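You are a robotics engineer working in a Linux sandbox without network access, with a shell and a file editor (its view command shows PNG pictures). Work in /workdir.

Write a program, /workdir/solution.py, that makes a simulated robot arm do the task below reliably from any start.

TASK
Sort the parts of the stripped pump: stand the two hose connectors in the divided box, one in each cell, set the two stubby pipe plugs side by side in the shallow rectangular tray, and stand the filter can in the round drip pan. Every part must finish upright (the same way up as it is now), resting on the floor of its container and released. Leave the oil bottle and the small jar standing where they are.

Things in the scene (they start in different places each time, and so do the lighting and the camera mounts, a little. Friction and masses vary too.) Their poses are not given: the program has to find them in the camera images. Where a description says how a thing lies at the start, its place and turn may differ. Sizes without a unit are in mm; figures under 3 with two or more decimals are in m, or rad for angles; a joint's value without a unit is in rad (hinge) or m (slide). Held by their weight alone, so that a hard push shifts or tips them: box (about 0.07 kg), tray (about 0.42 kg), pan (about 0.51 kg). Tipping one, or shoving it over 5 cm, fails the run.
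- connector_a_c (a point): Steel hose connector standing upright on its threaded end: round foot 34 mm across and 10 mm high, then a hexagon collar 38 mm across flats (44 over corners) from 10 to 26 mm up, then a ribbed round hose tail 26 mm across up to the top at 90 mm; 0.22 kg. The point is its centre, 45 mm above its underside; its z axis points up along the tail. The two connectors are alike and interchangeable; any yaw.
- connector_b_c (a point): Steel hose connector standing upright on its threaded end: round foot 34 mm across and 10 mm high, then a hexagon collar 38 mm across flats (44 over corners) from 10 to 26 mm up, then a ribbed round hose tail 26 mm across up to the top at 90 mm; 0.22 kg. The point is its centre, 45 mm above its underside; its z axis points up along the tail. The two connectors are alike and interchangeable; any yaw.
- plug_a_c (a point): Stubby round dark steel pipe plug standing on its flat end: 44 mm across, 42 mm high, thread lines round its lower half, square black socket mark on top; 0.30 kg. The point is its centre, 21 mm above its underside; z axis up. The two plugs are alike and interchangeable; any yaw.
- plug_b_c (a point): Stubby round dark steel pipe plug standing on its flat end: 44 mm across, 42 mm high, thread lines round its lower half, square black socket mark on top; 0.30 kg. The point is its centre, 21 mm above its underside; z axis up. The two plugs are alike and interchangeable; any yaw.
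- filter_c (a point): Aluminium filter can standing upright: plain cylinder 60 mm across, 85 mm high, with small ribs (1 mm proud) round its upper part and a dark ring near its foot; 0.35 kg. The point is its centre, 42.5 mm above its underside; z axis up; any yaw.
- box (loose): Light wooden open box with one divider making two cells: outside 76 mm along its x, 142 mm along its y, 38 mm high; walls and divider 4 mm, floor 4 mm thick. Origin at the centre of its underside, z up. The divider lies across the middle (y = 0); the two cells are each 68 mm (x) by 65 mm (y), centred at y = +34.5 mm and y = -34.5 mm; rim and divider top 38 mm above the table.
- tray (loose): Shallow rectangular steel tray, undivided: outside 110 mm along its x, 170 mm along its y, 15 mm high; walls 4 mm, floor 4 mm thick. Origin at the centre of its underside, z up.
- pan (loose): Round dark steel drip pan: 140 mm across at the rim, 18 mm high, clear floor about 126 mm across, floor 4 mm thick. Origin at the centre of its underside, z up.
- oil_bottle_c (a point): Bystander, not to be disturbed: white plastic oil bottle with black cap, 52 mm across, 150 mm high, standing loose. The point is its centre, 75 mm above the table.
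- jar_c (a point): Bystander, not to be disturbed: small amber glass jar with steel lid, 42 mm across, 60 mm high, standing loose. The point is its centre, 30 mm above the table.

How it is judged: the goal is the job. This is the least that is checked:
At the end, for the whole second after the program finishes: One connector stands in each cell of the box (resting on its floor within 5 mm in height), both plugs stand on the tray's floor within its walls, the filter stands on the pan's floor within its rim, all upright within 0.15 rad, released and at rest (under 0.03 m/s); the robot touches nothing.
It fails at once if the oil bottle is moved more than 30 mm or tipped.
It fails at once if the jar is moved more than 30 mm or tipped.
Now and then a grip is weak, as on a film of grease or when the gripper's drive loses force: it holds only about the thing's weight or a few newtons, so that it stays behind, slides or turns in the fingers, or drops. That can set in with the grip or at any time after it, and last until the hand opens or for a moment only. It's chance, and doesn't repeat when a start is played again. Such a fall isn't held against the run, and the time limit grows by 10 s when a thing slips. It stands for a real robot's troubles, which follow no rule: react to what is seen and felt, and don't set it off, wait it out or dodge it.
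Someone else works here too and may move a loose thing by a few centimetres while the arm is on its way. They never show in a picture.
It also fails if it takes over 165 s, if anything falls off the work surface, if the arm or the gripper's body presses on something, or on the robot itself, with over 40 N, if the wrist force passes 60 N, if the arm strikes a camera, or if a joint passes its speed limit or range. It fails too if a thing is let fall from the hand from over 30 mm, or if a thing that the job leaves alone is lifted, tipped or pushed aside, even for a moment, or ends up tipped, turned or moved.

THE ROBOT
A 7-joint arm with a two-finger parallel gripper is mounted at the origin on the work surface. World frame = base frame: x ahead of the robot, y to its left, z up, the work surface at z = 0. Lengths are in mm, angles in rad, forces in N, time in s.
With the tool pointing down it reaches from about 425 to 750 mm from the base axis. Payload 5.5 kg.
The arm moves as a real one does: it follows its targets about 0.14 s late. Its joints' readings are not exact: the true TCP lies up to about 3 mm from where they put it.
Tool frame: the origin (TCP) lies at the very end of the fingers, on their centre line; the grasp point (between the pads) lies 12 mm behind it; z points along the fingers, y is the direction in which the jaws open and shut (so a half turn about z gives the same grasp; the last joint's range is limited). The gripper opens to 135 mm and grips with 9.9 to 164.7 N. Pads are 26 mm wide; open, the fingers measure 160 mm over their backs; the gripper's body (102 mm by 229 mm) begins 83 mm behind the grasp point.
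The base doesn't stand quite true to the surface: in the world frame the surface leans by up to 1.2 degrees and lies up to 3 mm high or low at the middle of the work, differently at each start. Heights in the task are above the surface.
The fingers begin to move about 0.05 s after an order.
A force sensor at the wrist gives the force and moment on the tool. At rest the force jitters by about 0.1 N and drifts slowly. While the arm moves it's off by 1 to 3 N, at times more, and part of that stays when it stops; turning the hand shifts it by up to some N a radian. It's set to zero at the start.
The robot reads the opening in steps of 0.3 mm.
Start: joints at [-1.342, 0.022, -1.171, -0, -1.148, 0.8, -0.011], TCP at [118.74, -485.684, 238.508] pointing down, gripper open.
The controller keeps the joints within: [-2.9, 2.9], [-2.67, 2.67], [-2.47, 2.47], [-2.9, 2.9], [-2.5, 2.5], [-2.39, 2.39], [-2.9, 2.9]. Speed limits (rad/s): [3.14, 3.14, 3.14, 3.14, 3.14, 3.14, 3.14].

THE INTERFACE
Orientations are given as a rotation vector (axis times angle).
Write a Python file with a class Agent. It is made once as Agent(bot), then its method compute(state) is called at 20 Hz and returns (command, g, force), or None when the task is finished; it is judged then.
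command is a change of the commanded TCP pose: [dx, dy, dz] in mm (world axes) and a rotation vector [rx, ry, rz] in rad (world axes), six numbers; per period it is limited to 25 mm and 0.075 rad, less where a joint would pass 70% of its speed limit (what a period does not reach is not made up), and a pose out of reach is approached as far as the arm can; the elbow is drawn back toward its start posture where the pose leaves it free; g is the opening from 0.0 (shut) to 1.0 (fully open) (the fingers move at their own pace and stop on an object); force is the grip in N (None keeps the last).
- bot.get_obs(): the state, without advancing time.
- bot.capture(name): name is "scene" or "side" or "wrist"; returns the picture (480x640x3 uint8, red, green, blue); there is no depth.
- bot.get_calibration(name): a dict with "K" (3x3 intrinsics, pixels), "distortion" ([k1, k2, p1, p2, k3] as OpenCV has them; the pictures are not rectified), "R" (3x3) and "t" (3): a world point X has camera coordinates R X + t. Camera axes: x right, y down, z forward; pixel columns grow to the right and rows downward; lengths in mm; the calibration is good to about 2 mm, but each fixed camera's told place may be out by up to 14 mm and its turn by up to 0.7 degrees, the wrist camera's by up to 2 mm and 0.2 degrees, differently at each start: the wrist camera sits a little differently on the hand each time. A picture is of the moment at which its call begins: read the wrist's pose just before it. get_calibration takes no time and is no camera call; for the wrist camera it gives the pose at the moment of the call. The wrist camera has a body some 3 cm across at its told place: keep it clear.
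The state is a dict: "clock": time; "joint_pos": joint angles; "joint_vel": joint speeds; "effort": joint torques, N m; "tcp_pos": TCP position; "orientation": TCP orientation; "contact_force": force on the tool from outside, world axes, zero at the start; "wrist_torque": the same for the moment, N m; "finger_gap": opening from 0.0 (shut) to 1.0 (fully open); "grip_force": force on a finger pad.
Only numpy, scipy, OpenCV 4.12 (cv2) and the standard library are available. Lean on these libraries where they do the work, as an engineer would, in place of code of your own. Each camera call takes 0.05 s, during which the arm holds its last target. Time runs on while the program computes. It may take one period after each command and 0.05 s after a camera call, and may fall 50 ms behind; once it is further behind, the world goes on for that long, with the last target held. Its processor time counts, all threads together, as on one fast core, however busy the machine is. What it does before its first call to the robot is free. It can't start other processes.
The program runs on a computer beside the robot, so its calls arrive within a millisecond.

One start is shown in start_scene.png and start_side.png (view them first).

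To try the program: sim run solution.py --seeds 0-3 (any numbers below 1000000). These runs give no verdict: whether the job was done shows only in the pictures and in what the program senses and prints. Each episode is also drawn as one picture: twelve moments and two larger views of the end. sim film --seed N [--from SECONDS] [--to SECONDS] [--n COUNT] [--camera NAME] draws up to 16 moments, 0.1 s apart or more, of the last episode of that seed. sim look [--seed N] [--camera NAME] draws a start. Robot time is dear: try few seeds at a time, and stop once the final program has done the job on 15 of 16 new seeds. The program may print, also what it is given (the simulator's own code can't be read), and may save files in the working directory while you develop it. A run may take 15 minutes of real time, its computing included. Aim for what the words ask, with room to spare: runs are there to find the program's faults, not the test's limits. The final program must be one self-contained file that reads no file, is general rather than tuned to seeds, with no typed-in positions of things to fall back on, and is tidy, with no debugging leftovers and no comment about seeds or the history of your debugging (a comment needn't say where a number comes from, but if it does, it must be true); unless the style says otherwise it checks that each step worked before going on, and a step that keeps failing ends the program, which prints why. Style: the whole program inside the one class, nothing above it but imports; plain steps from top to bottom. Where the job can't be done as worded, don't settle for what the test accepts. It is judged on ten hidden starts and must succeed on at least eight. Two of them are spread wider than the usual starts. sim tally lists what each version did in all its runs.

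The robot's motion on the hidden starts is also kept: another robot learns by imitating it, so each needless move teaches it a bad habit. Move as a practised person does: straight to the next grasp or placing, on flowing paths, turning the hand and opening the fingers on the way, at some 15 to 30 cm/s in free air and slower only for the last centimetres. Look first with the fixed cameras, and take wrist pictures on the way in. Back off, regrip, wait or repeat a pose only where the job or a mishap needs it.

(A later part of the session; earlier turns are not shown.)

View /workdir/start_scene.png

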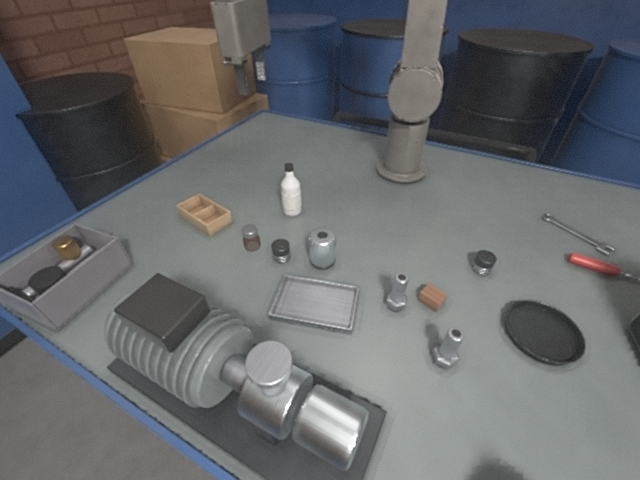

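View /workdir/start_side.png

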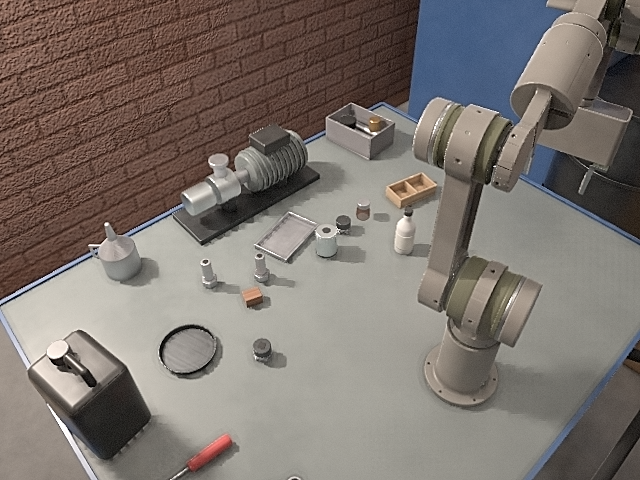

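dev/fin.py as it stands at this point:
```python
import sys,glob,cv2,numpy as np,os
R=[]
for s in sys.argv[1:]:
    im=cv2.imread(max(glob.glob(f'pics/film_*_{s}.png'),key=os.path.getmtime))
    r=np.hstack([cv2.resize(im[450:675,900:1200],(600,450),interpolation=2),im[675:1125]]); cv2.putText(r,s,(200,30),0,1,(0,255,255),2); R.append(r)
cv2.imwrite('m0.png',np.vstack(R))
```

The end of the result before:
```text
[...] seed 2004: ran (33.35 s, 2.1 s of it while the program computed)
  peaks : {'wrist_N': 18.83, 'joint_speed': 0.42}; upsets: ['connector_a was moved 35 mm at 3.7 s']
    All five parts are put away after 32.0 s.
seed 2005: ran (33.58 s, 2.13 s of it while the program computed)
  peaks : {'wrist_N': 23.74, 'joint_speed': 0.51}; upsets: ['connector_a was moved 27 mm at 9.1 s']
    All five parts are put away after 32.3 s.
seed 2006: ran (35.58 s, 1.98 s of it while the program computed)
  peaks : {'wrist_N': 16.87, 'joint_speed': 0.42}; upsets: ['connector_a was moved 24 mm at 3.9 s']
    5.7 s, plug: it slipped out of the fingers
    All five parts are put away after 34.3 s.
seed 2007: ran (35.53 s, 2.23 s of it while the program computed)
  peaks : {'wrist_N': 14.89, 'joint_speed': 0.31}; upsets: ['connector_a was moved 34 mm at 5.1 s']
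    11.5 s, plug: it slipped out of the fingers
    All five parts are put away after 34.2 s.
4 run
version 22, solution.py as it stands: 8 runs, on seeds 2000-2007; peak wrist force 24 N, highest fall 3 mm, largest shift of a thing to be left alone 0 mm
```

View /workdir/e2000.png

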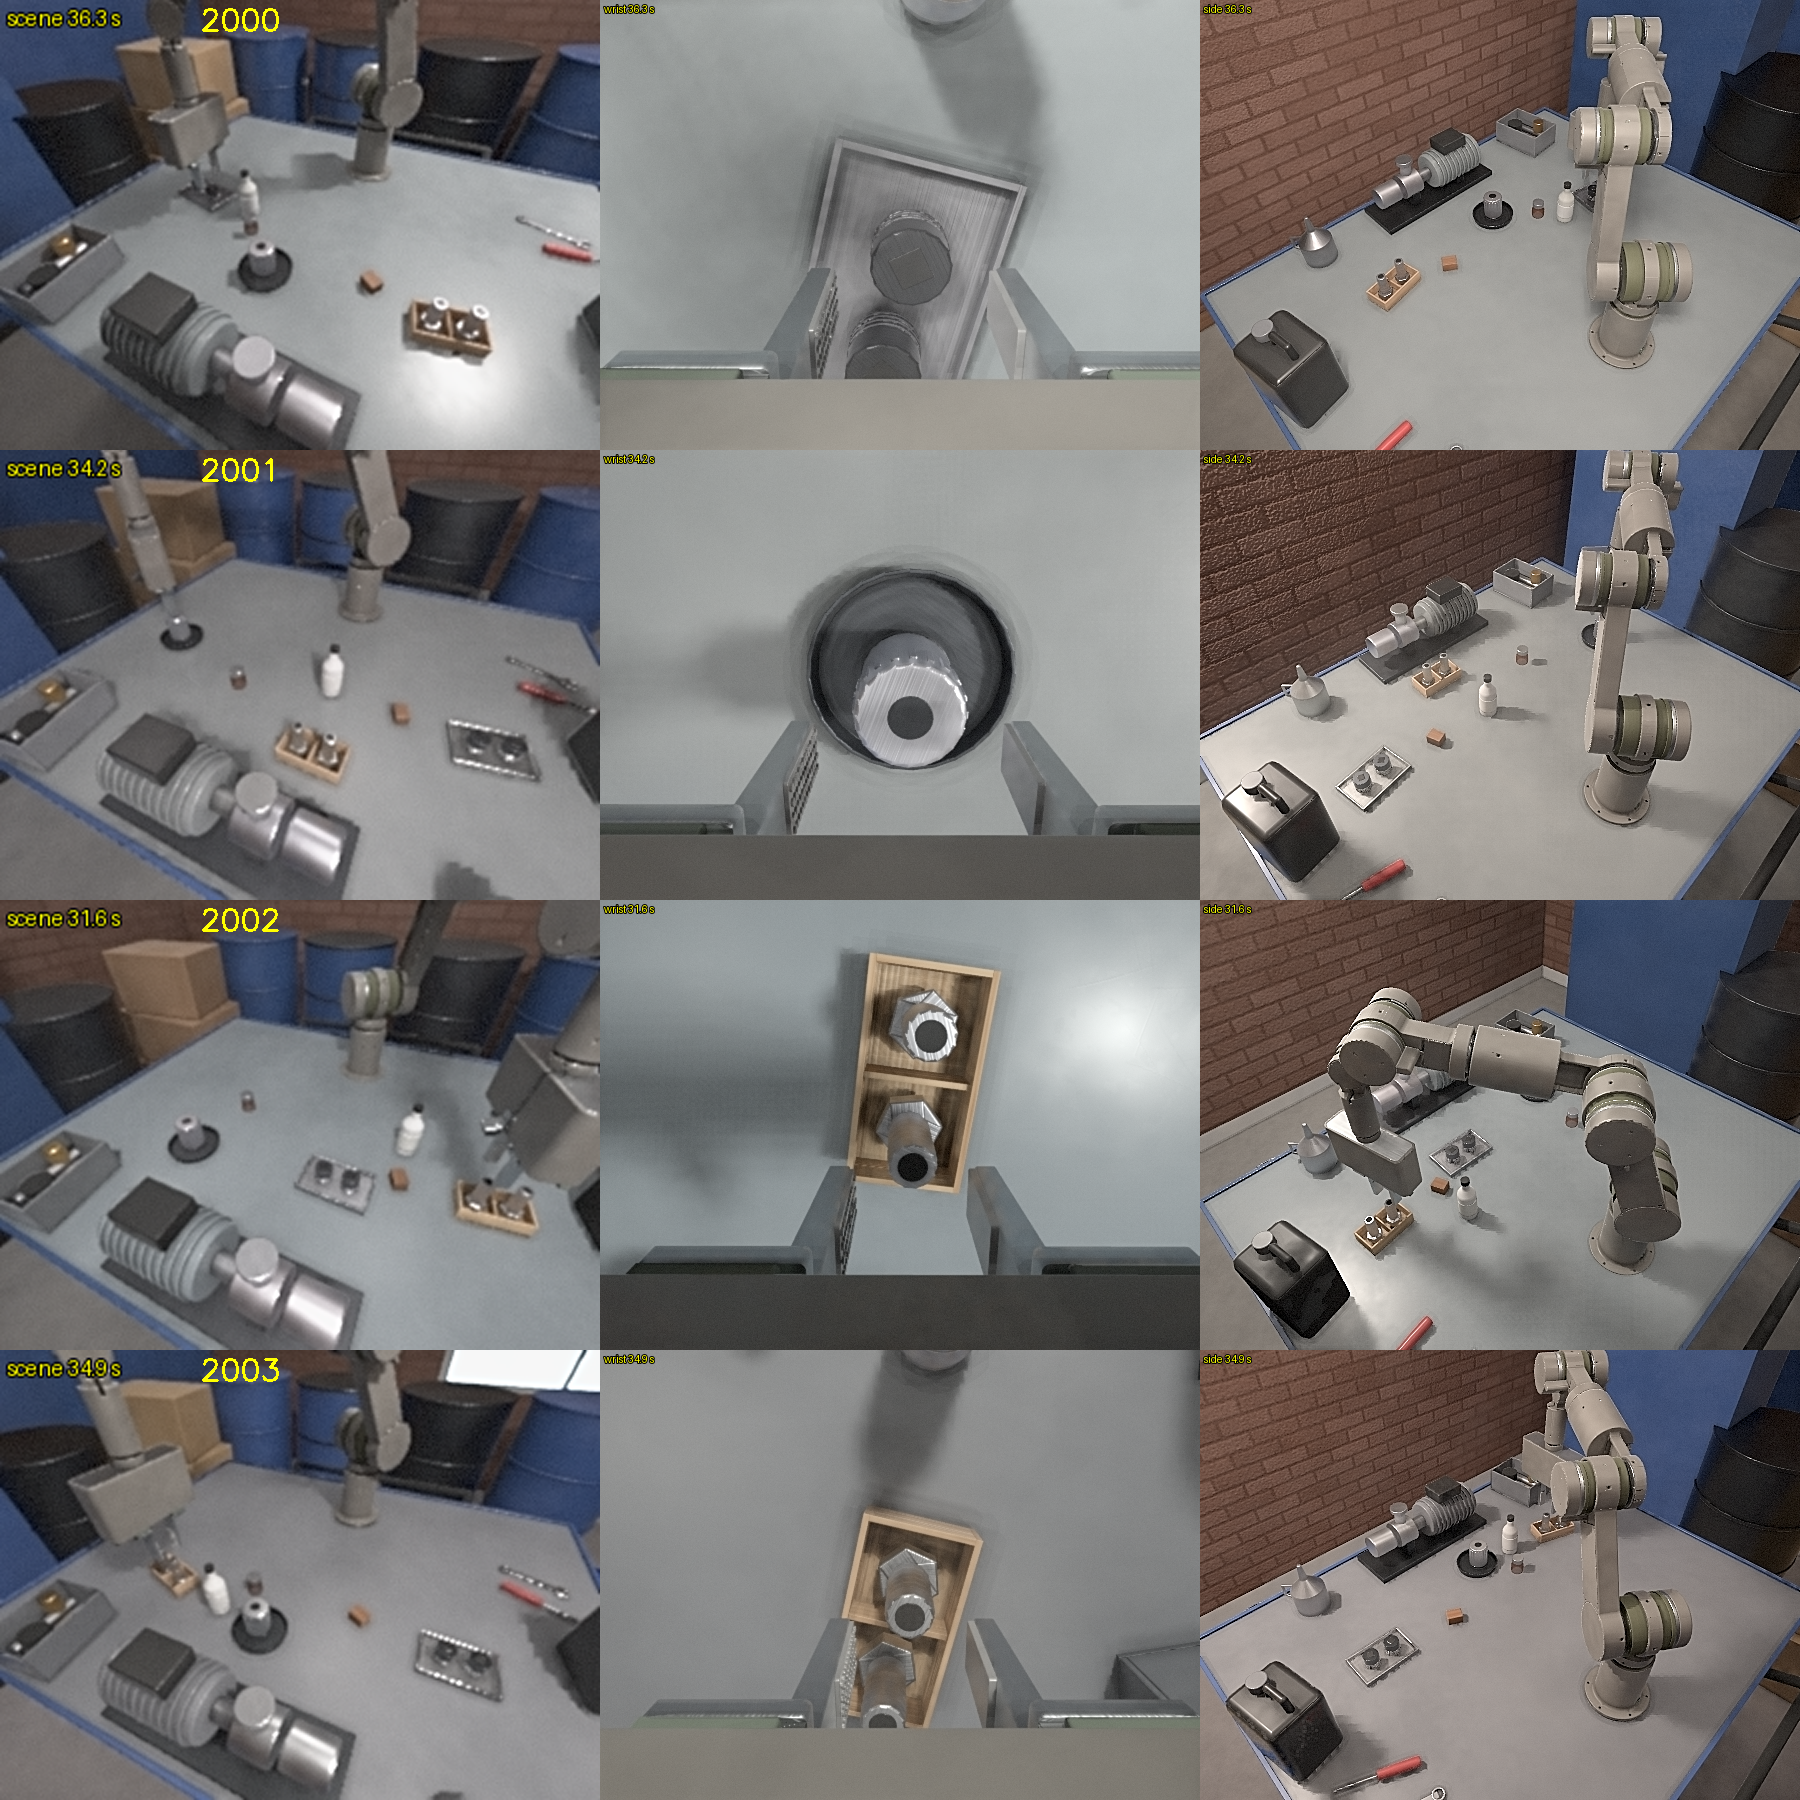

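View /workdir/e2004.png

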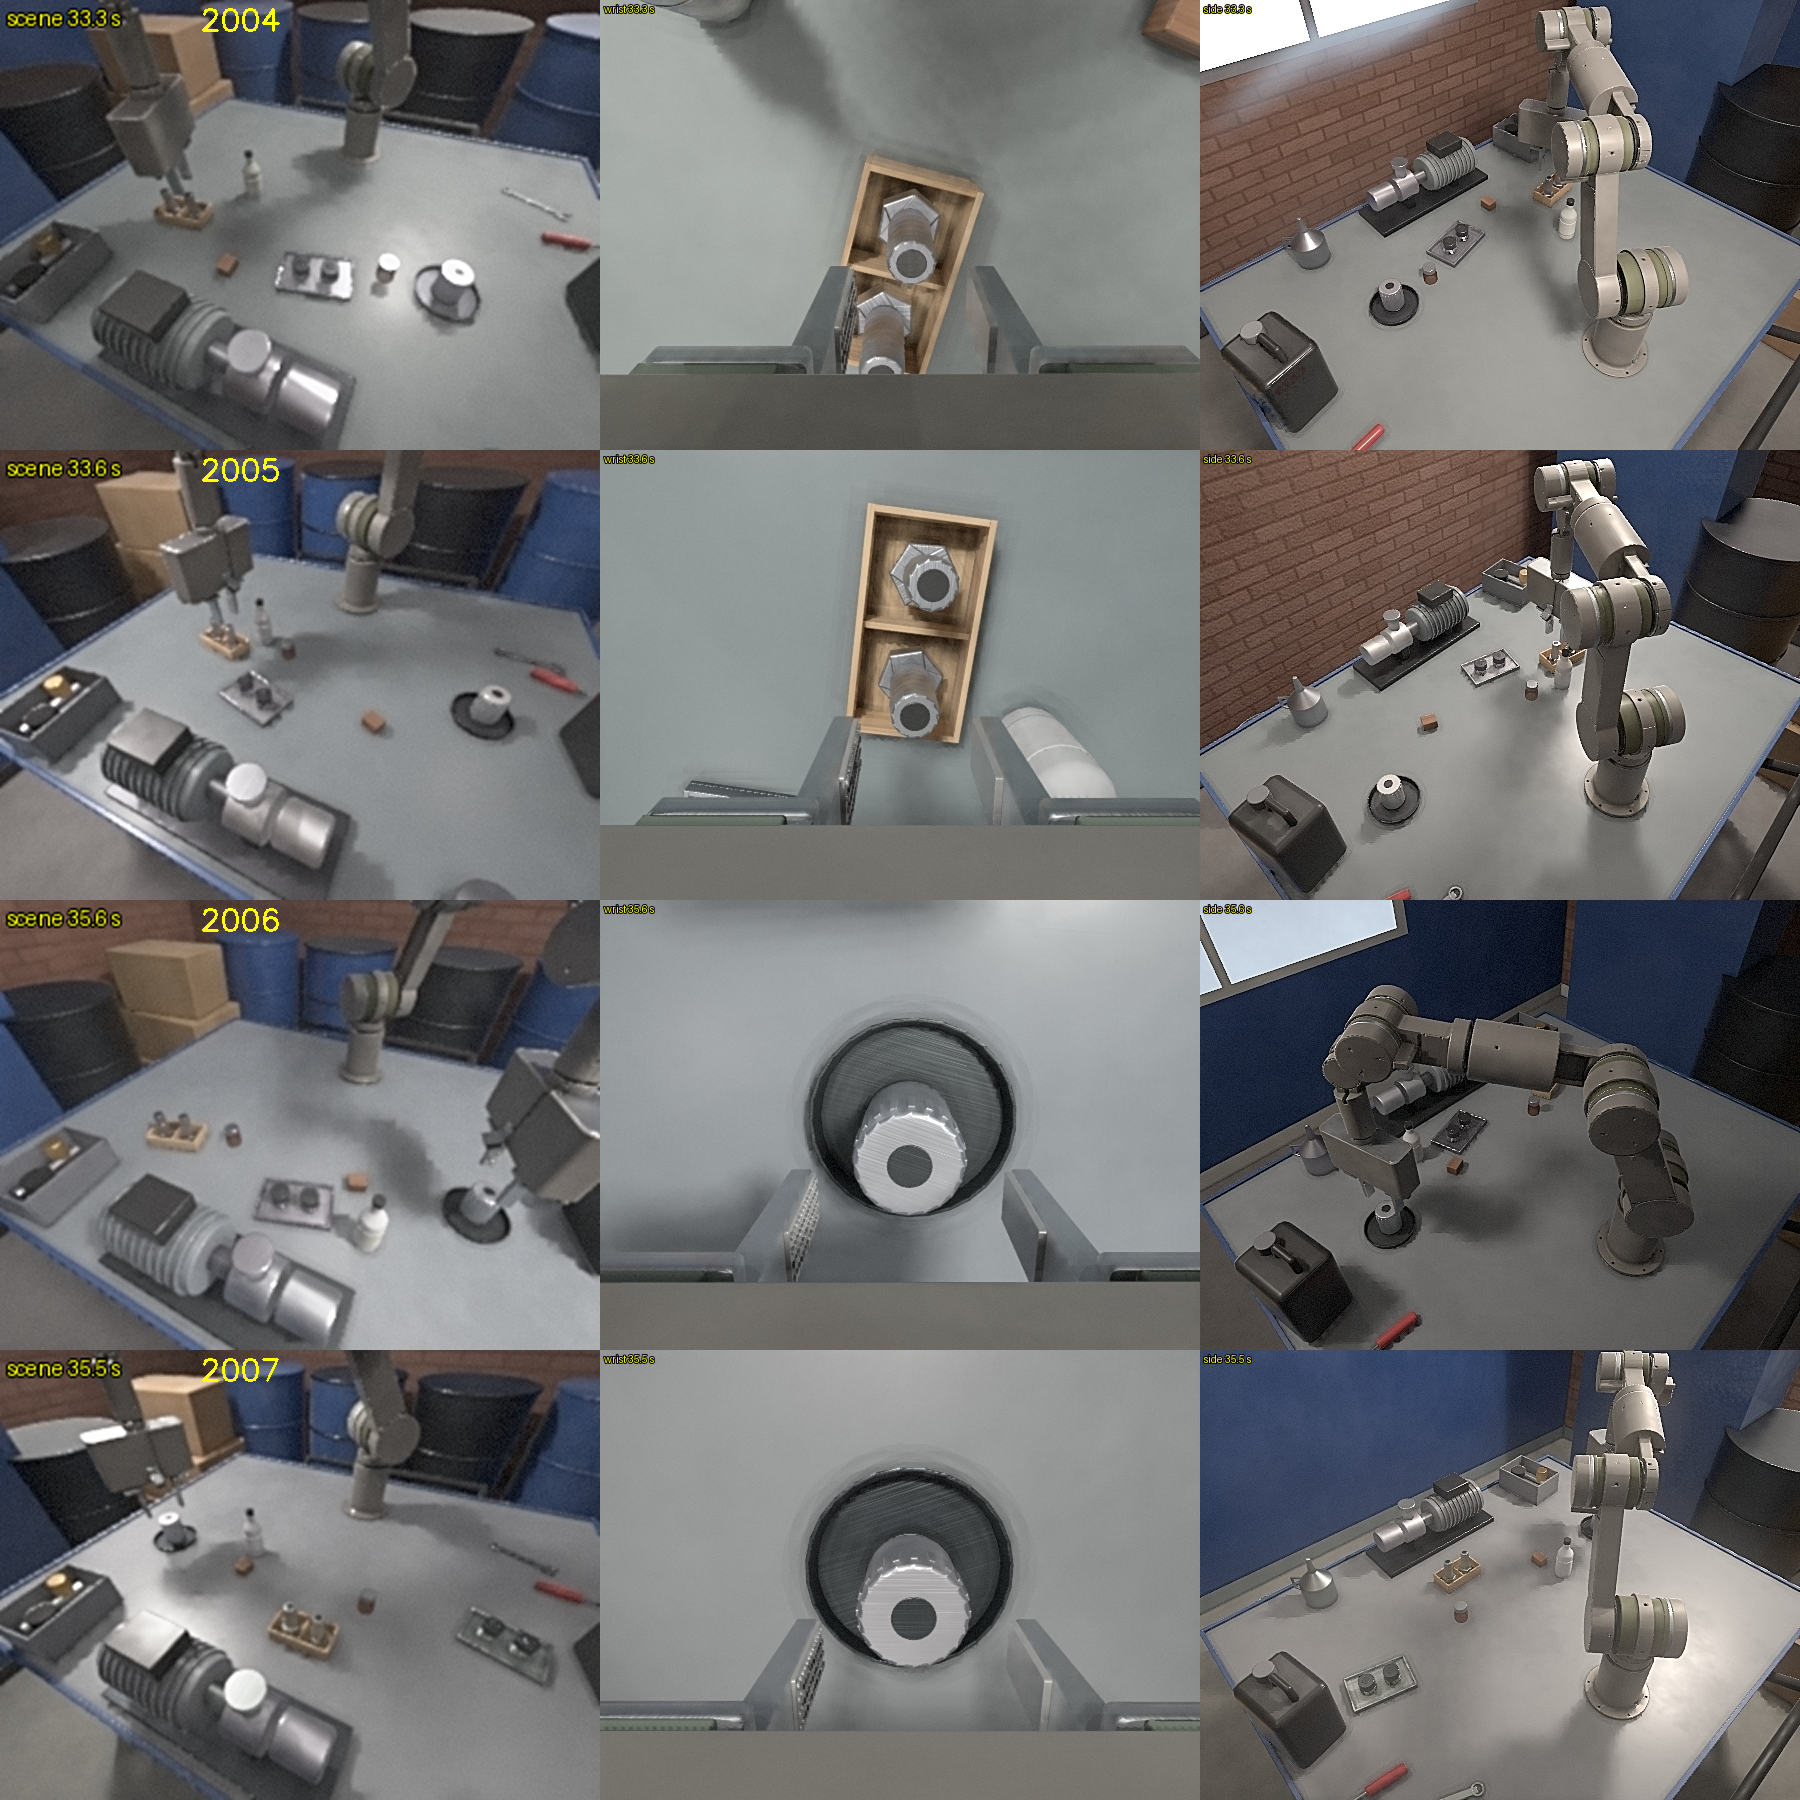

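```bash
cd /workdir && for b in 2008 2012; do sim run solution.py --seeds $b-$((b+3)) | grep -v "drawn\|printed:" | sed 's/(forces.*limit)//'; sim tally | tail -1; python3 dev/fin.py $(seq $b $((b+3))); cp m0.png e$b.png; done; head -22 solution.py; grep -n "seed\|note\|open(\|print" solution.py; grep -n "^[a-zA-Z]" solution.py
```

View /workdir/e2008.png

View /workdir/e2012.png

```text
seed 2008: ran (35.66 s, 2.26 s of it while the program computed)
  peaks : {'wrist_N': 18.38, 'joint_speed': 0.32}
    All five parts are put away after 34.4 s.
seed 2009: ran (37.89 s, 2.04 s of it while the program computed)
  peaks : {'wrist_N': 43.7, 'joint_speed': 0.24}; upsets: ['connector_a was moved 31 mm at 3.9 s']
    25.7 s, filter: the grip went weak
    All five parts are put away after 36.6 s.
seed 2010: ran (31.89 s, 1.99 s of it while the program computed)
  peaks : {'wrist_N': 20.08, 'joint_speed': 0.45}
    All five parts are put away after 30.6 s.
seed 2011: ran (37.12 s, 2.12 s of it while the program computed)
  peaks : {'wrist_N': 16.65, 'joint_speed': 0.25}; upsets: ['connector_a was moved 30 mm at 22.3 s']
    5.4 s, plug: it slipped out of the fingers
    All five parts are put away after 35.8 s.
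4 run
version 22, solution.py as it stands: 12 runs, on seeds 2000-2011; peak wrist force 44 N, highest fall 3 mm, largest shift of a thing to be left alone 0 mm
seed 2012: ran (31.89 s, 2.19 s of it while the program computed)
  peaks : {'wrist_N': 15.83, 'joint_speed': 0.45}
    All five parts are put away after 30.6 s.
seed 2013: ran (35.56 s, 2.06 s of it while the program computed)
  peaks : {'wrist_N': 17.57, 'joint_speed': 0.46}; upsets: ['connector_a was moved 24 mm at 4.2 s']
    All five parts are put away after 34.3 s.
seed 2014: ran (33.8 s, 2.4 s of it while the program computed)
  peaks : {'wrist_N': 20.05, 'joint_speed': 0.49}; upsets: ['connector_a was moved 28 mm at 5.2 s']
    All five parts are put away after 32.5 s.
seed 2015: ran (30.33 s, 2.33 s of it while the program computed)
  peaks : {'wrist_N': 19.8, 'joint_speed': 0.38}; upsets: ['connector_a was moved 31 mm at 12.4 s']
    All five parts are put away after 29.0 s.
4 run
version 22, solution.py as it stands: 16 runs, on seeds 2000-2015; peak wrist force 44 N, highest fall 3 mm, largest shift of a thing to be left alone 0 mm
from collections import deque
from itertools import permutations
from types import SimpleNamespace as Record

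import cv2
import numpy as np
from scipy import ndimage
from scipy.optimize import least_squares
from scipy.spatial import KDTree
from scipy.spatial.transform import Rotation


class Agent:
    """Sorts the parts of a stripped pump into the box, the tray and the pan.

    The fixed cameras find everything once; wrist pictures taken on the way correct each grip and each
    placing. The job is the generator do_job, which yields one command a period. Lengths are in mm.
    """

    # The things to find, the most distinctive first. Round ones have an outline of (radius, height)
    # from foot to top, oblong ones half sizes and a top. bore: radius of the dark hole in the top;
    # rim: how surely the top's outer edge is darker inside (or brighter, if negative); paint: (from
79:            print(f"Stopped at {state['clock']:.1f} s: {why}")
98:                print(f"{self.state['clock']:.1f} s, {part.shape.kind}: {trouble}")
101:        print(f"All five parts are put away after {self.state['clock']:.1f} s.")
1:from collections import deque
2:from itertools import permutations
3:from types import SimpleNamespace as Record
5:import cv2
6:import numpy as np
7:from scipy import ndimage
8:from scipy.optimize import least_squares
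9:from scipy.spatial import KDTree
10:from scipy.spatial.transform import Rotation
13:class Agent:
```

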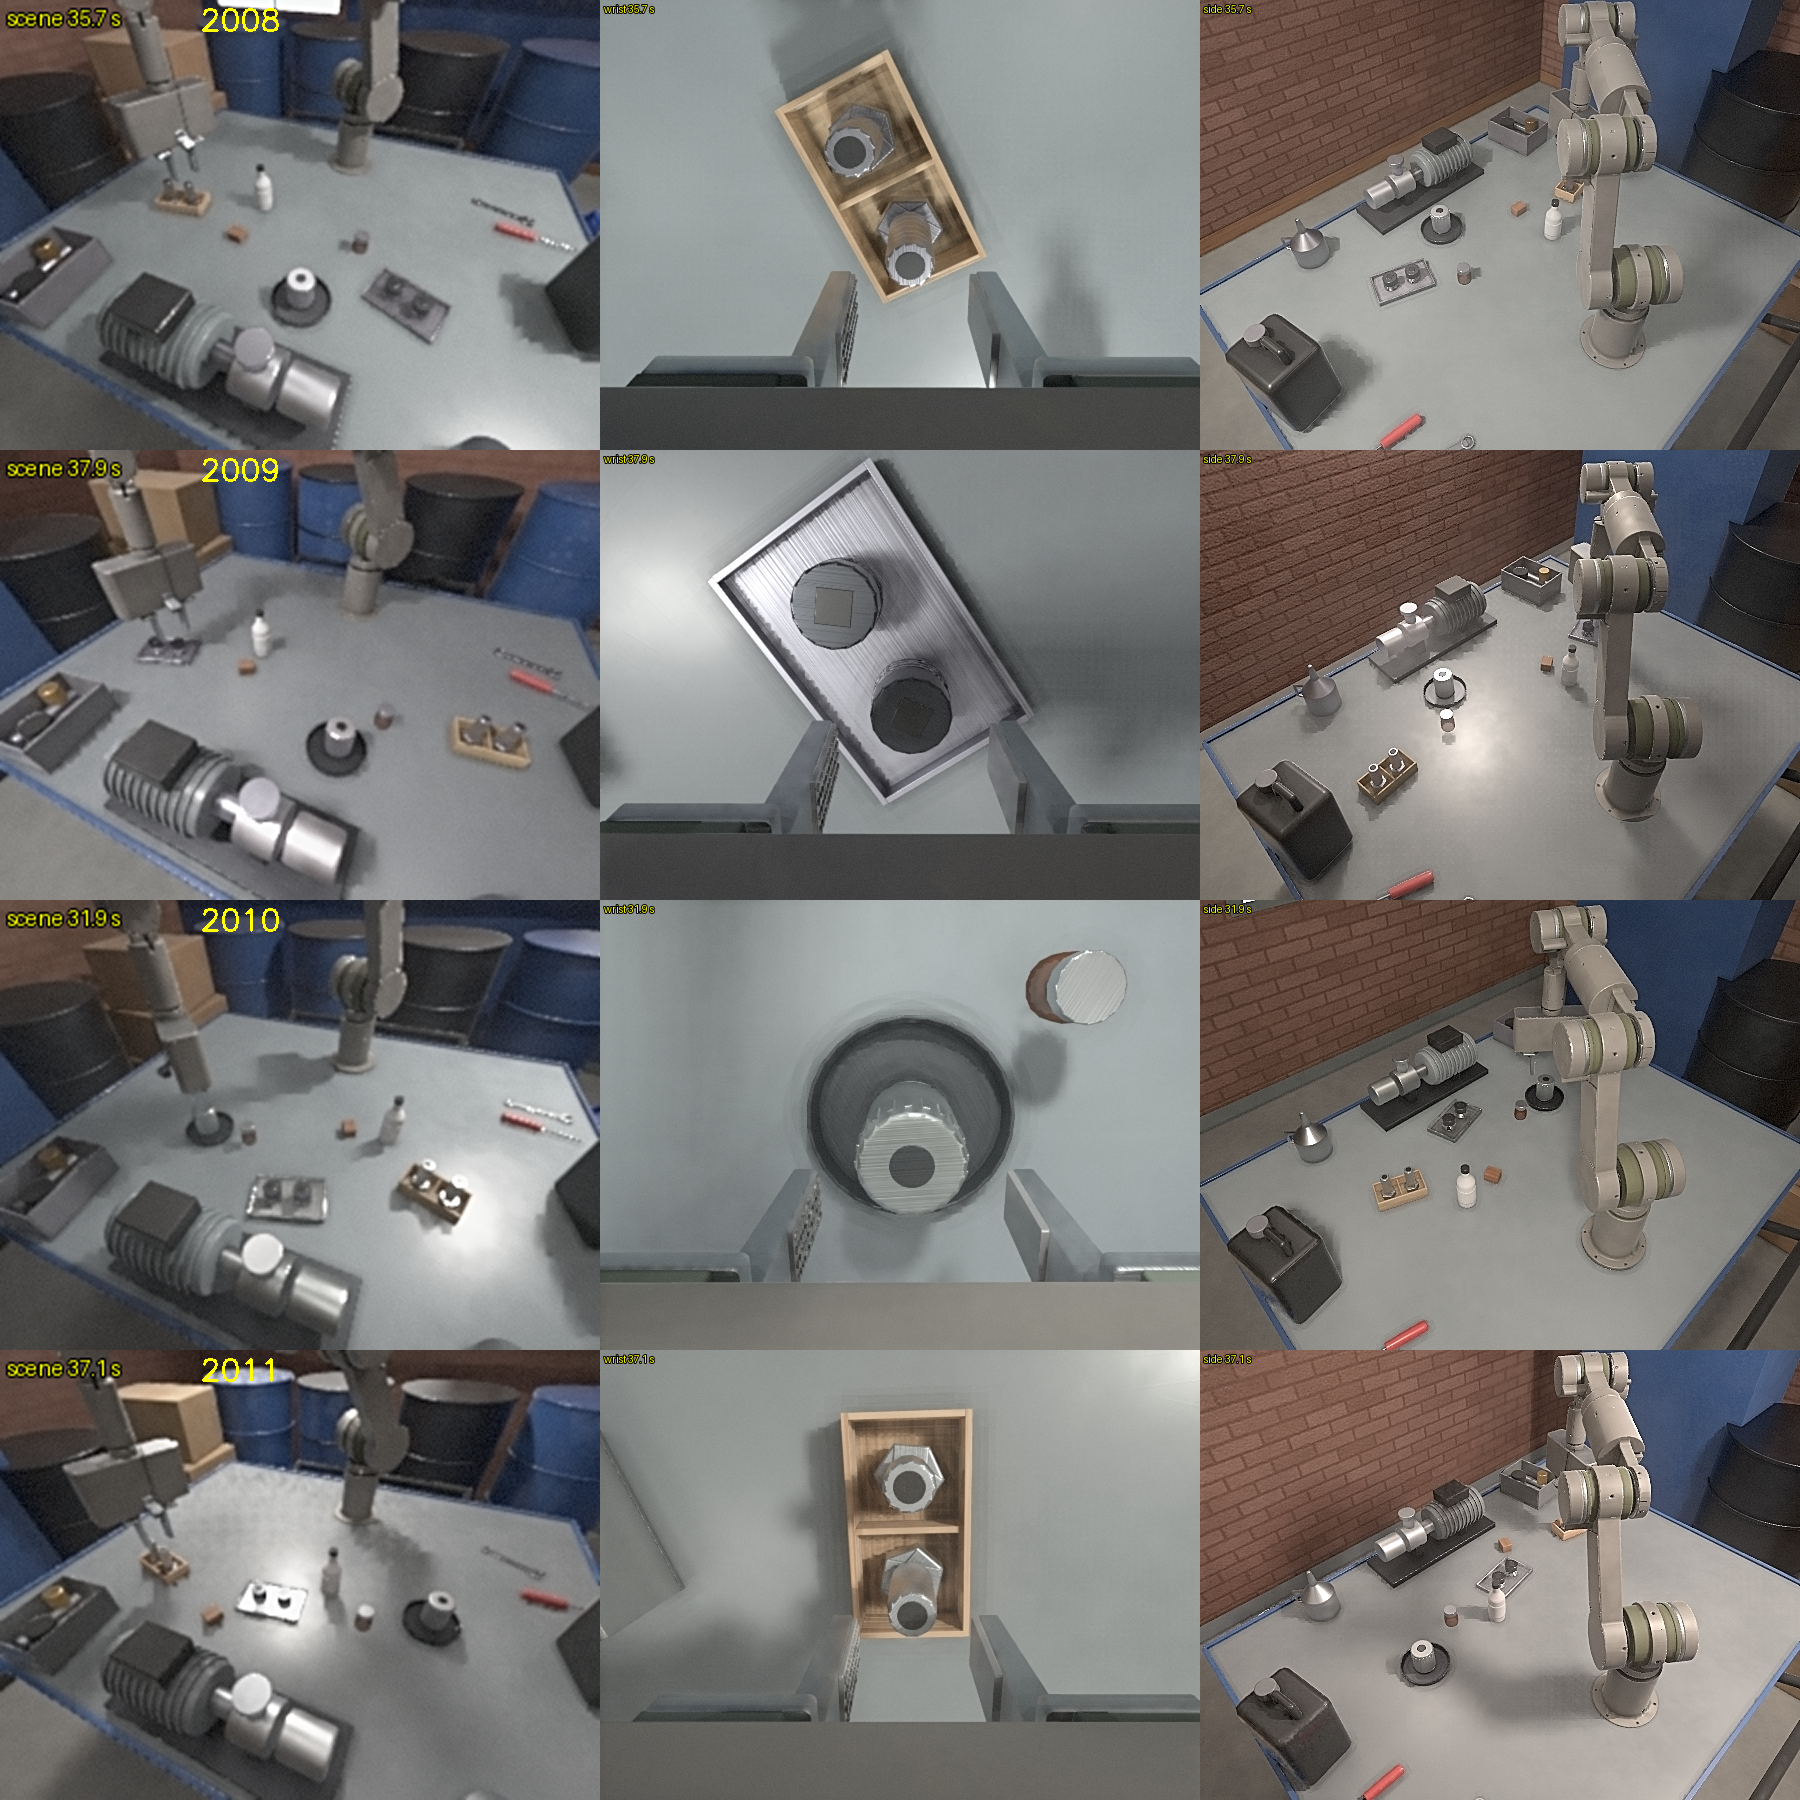

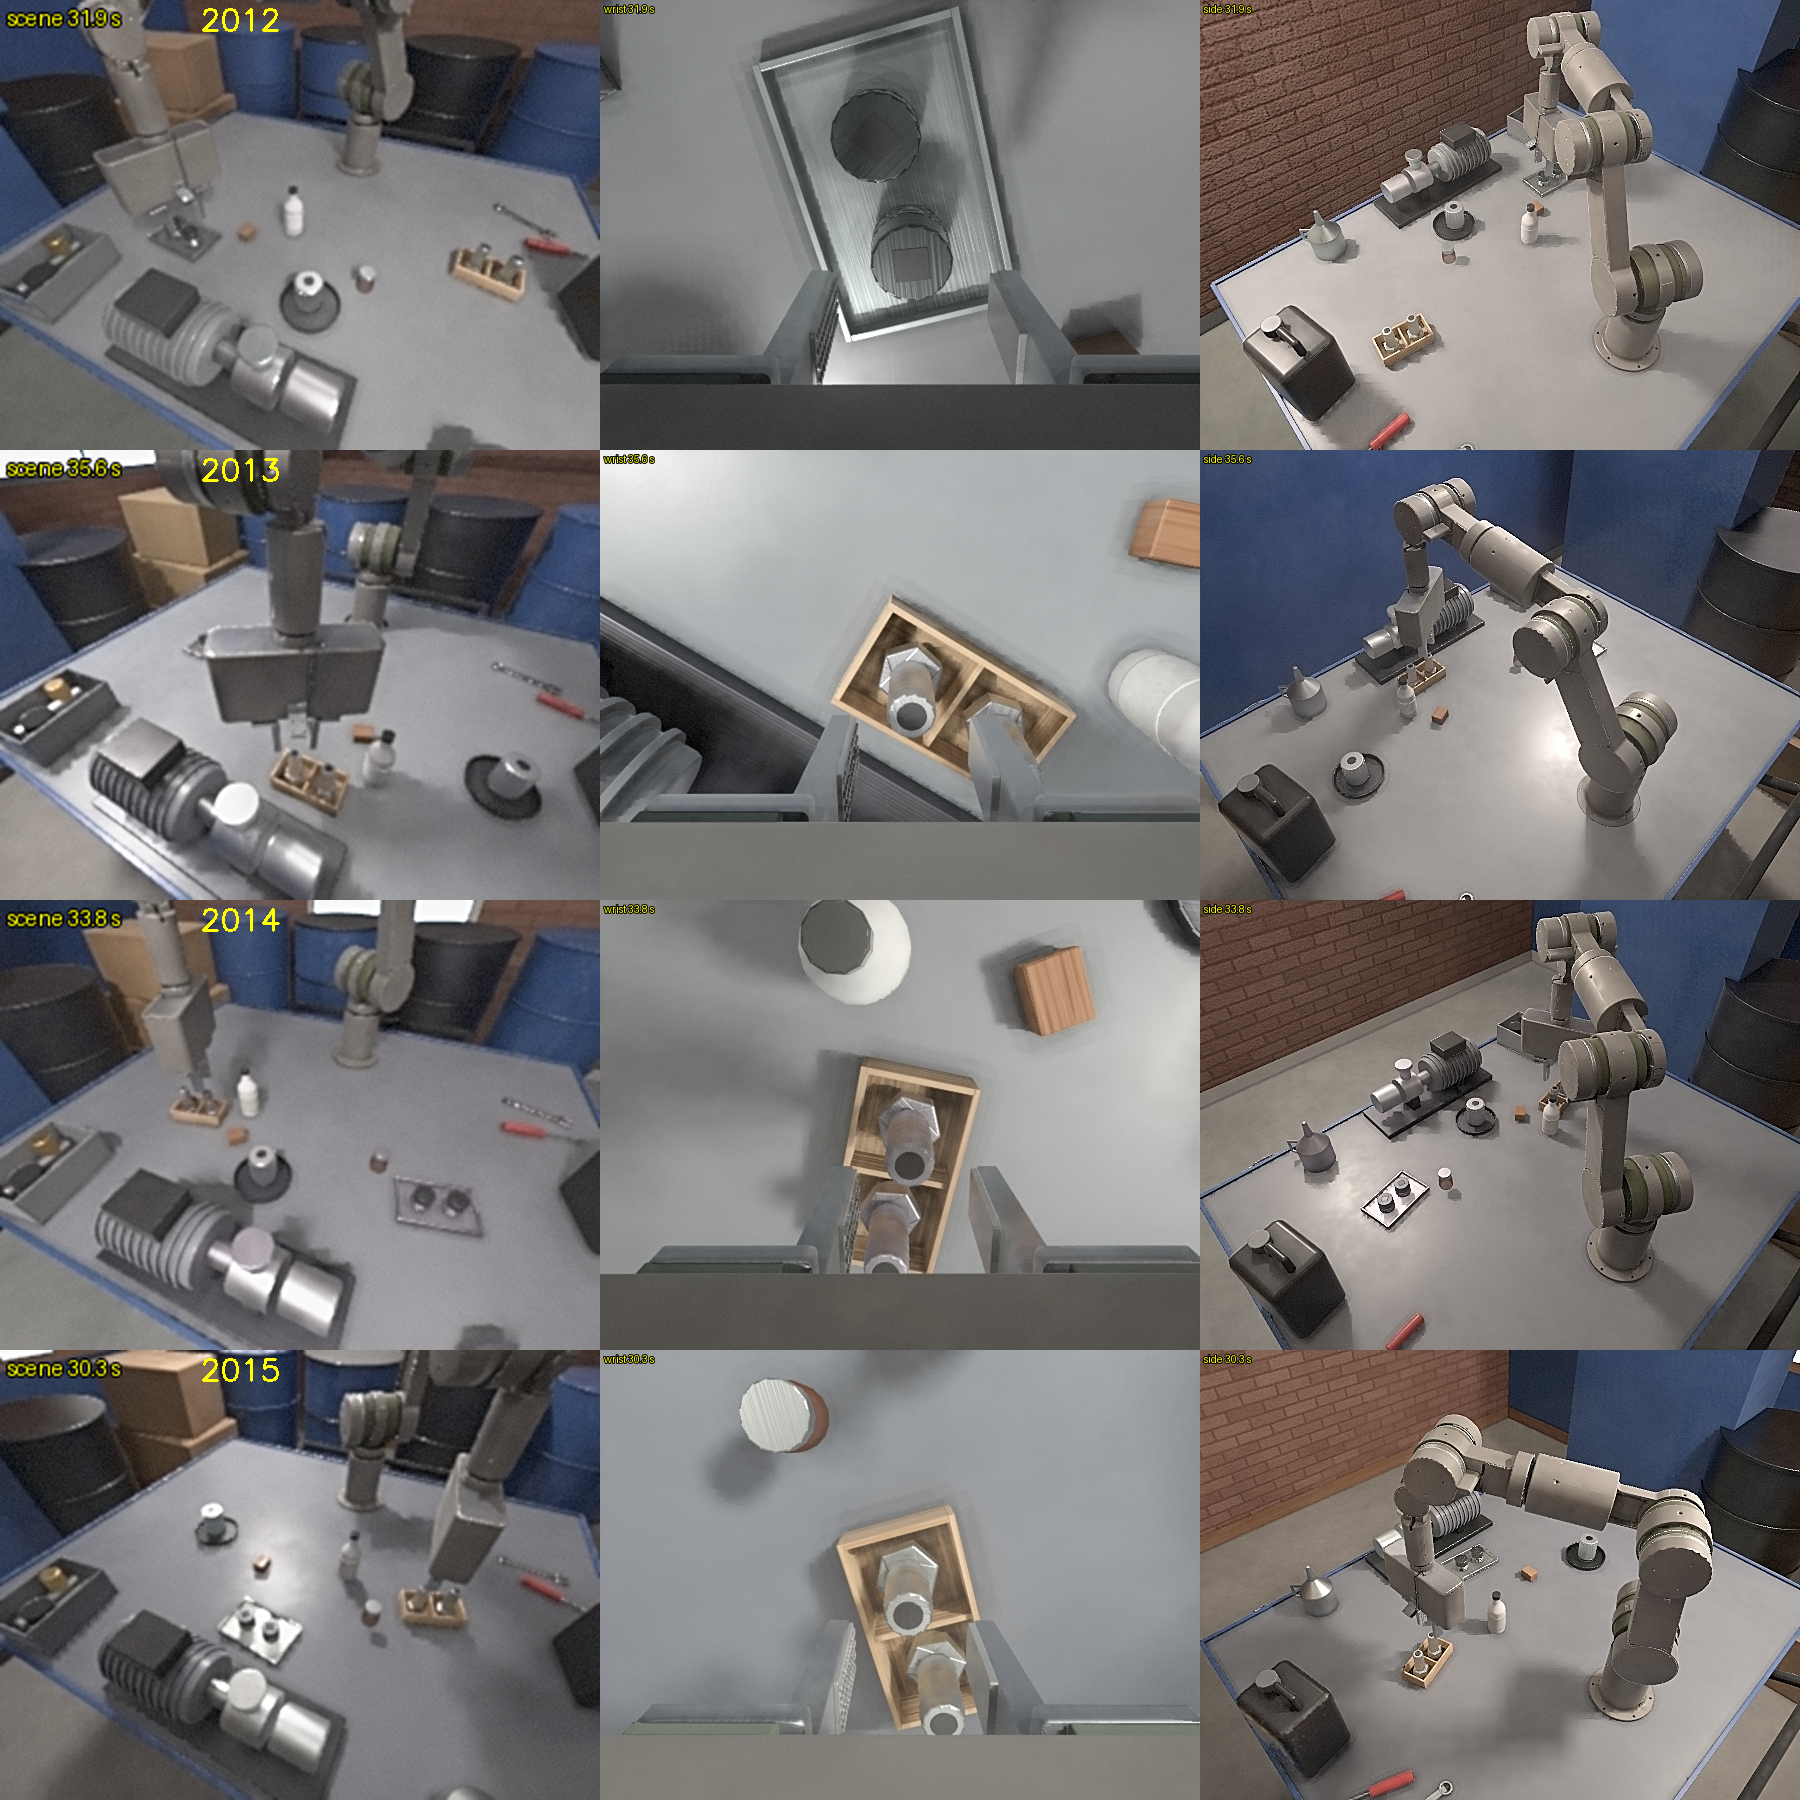

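```bash
cd /workdir && sim film --seed 2009 --from 25.0 --to 28.0 --n 16 >/dev/null; sim film --seed 2013 --from 27 --to 32 --n 4 >/dev/null; python3 - <<'E'
import cv2,glob,os,numpy as np
g=lambda s:cv2.imread(max(glob.glob(f'pics/part_*_{s}.png'),key=os.path.getmtime))
a,b=g(2009),g(2013); cv2.imwrite('m.png',cv2.resize(a,None,fx=1.55,fy=1.55,interpolation=2)); cv2.imwrite('m1.png',b)
E
```

View /workdir/m.png

View /workdir/m1.png

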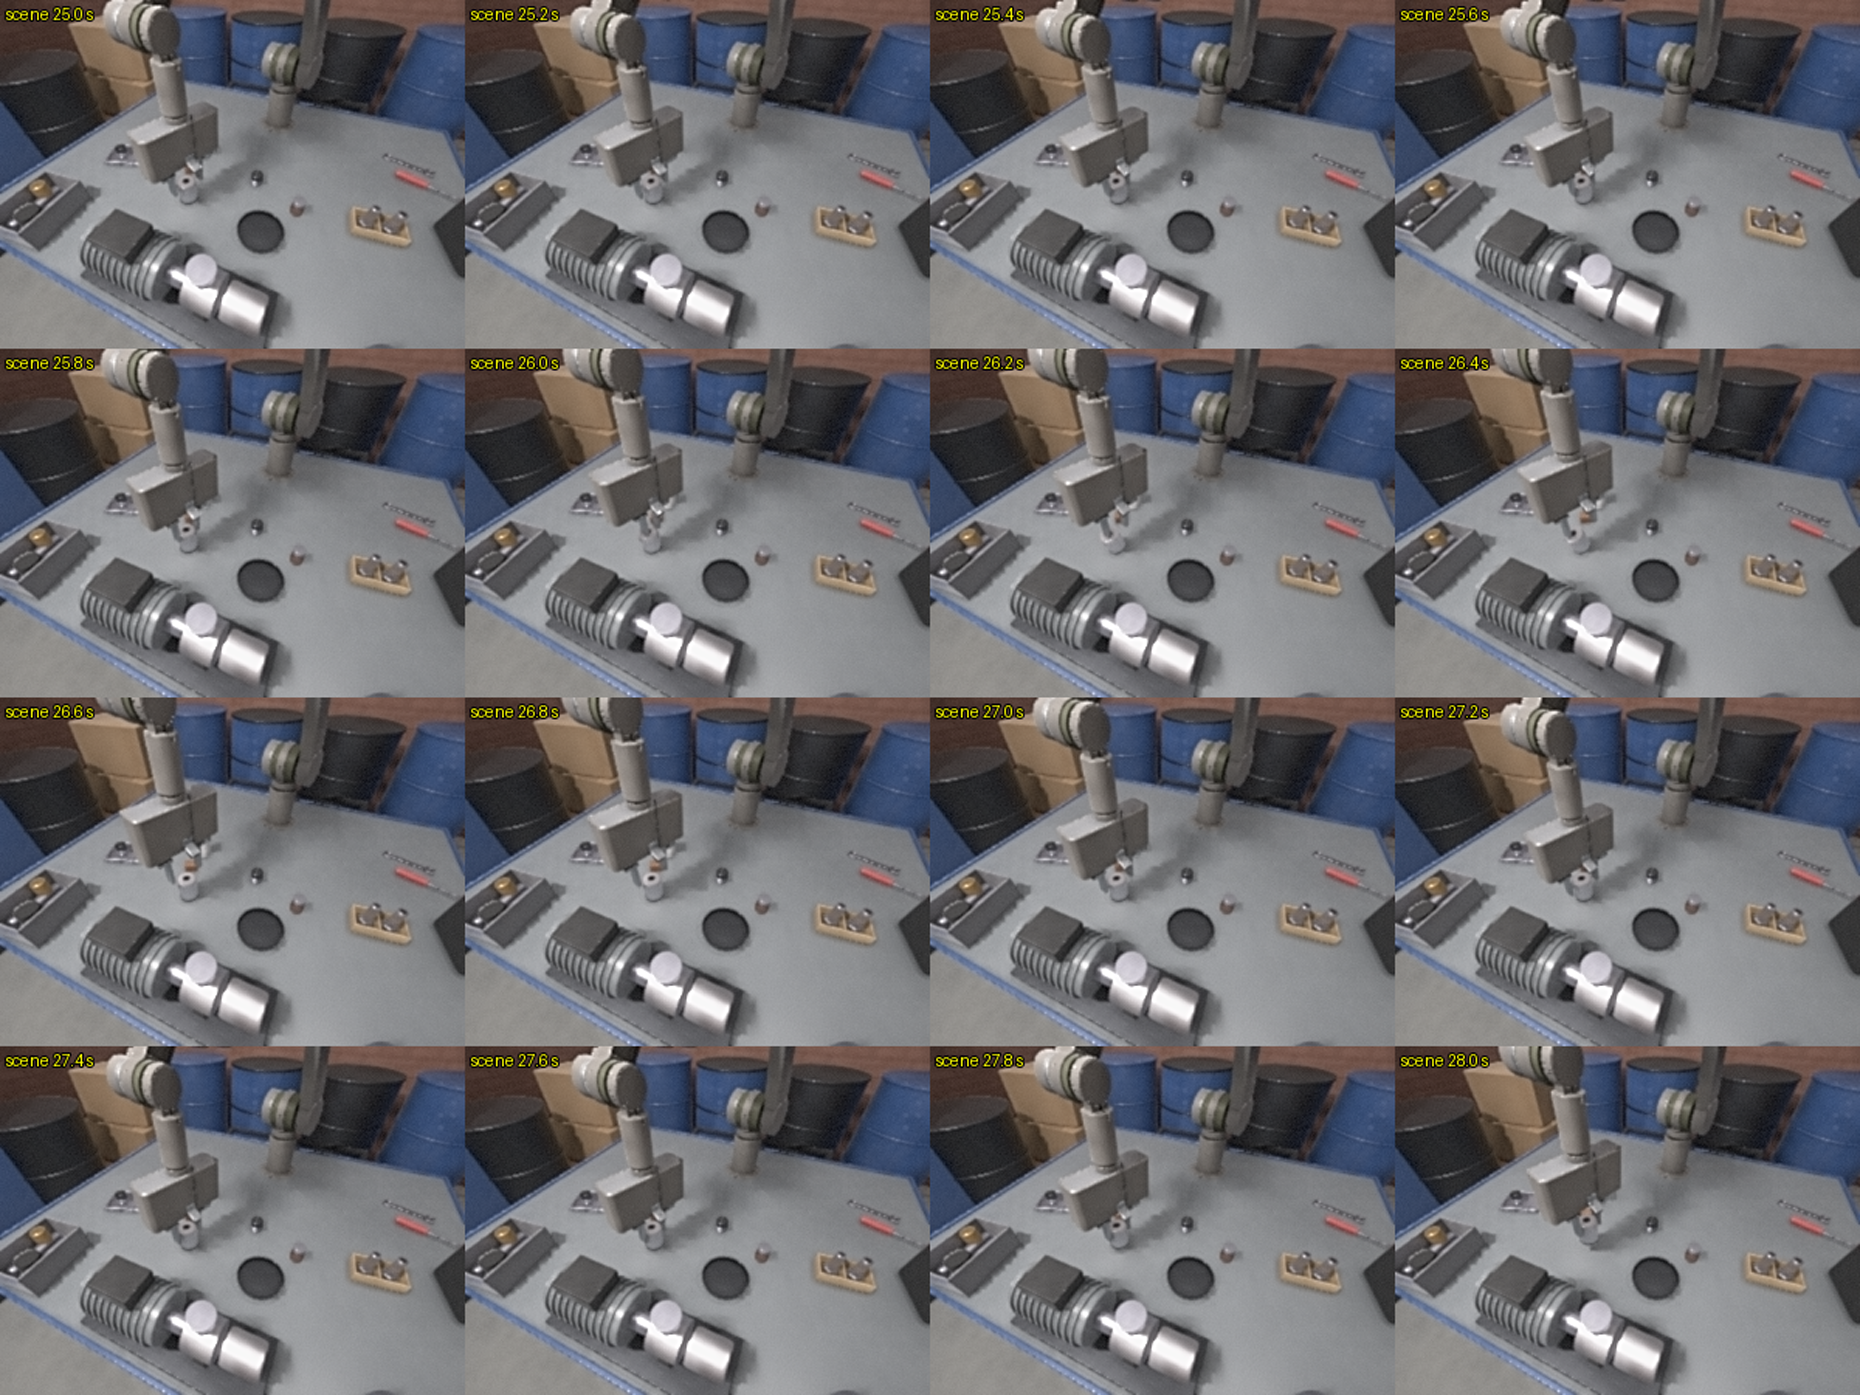

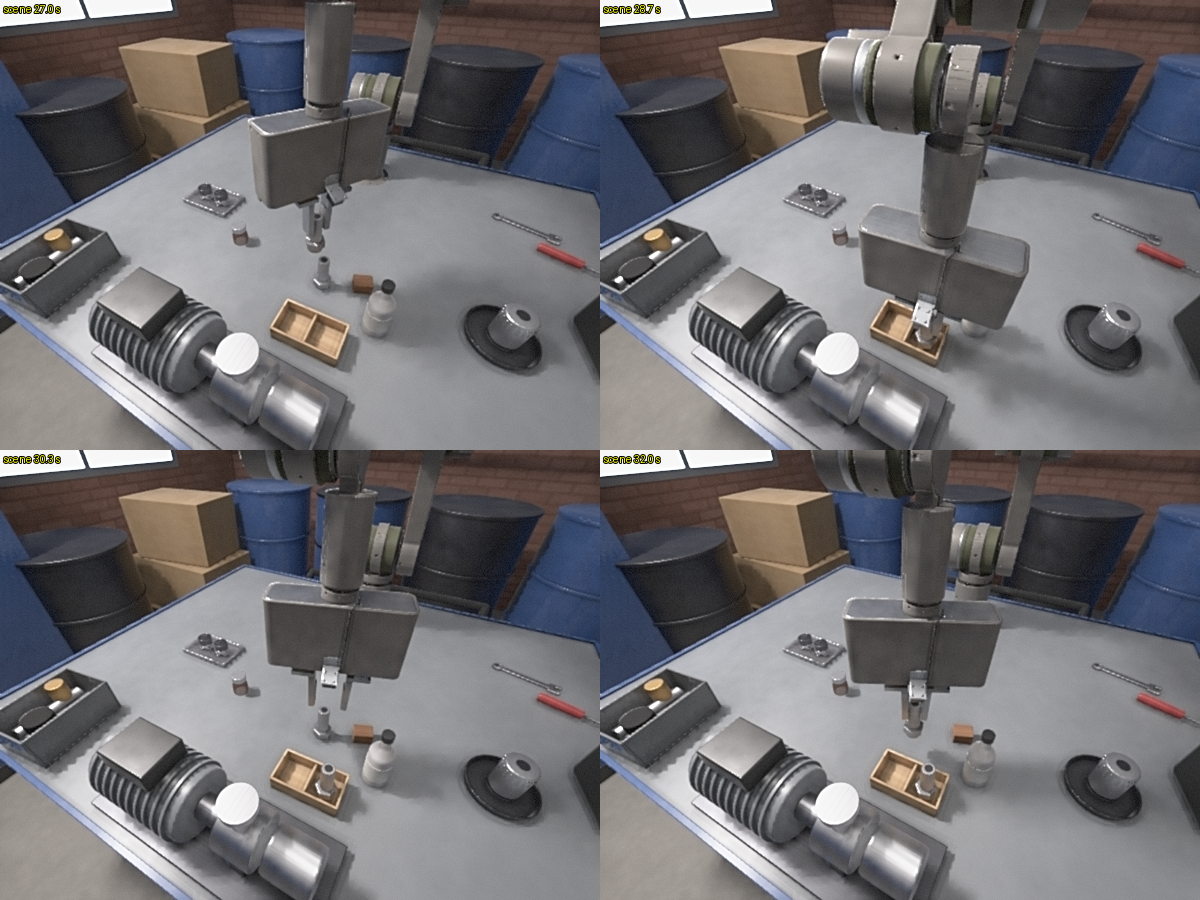

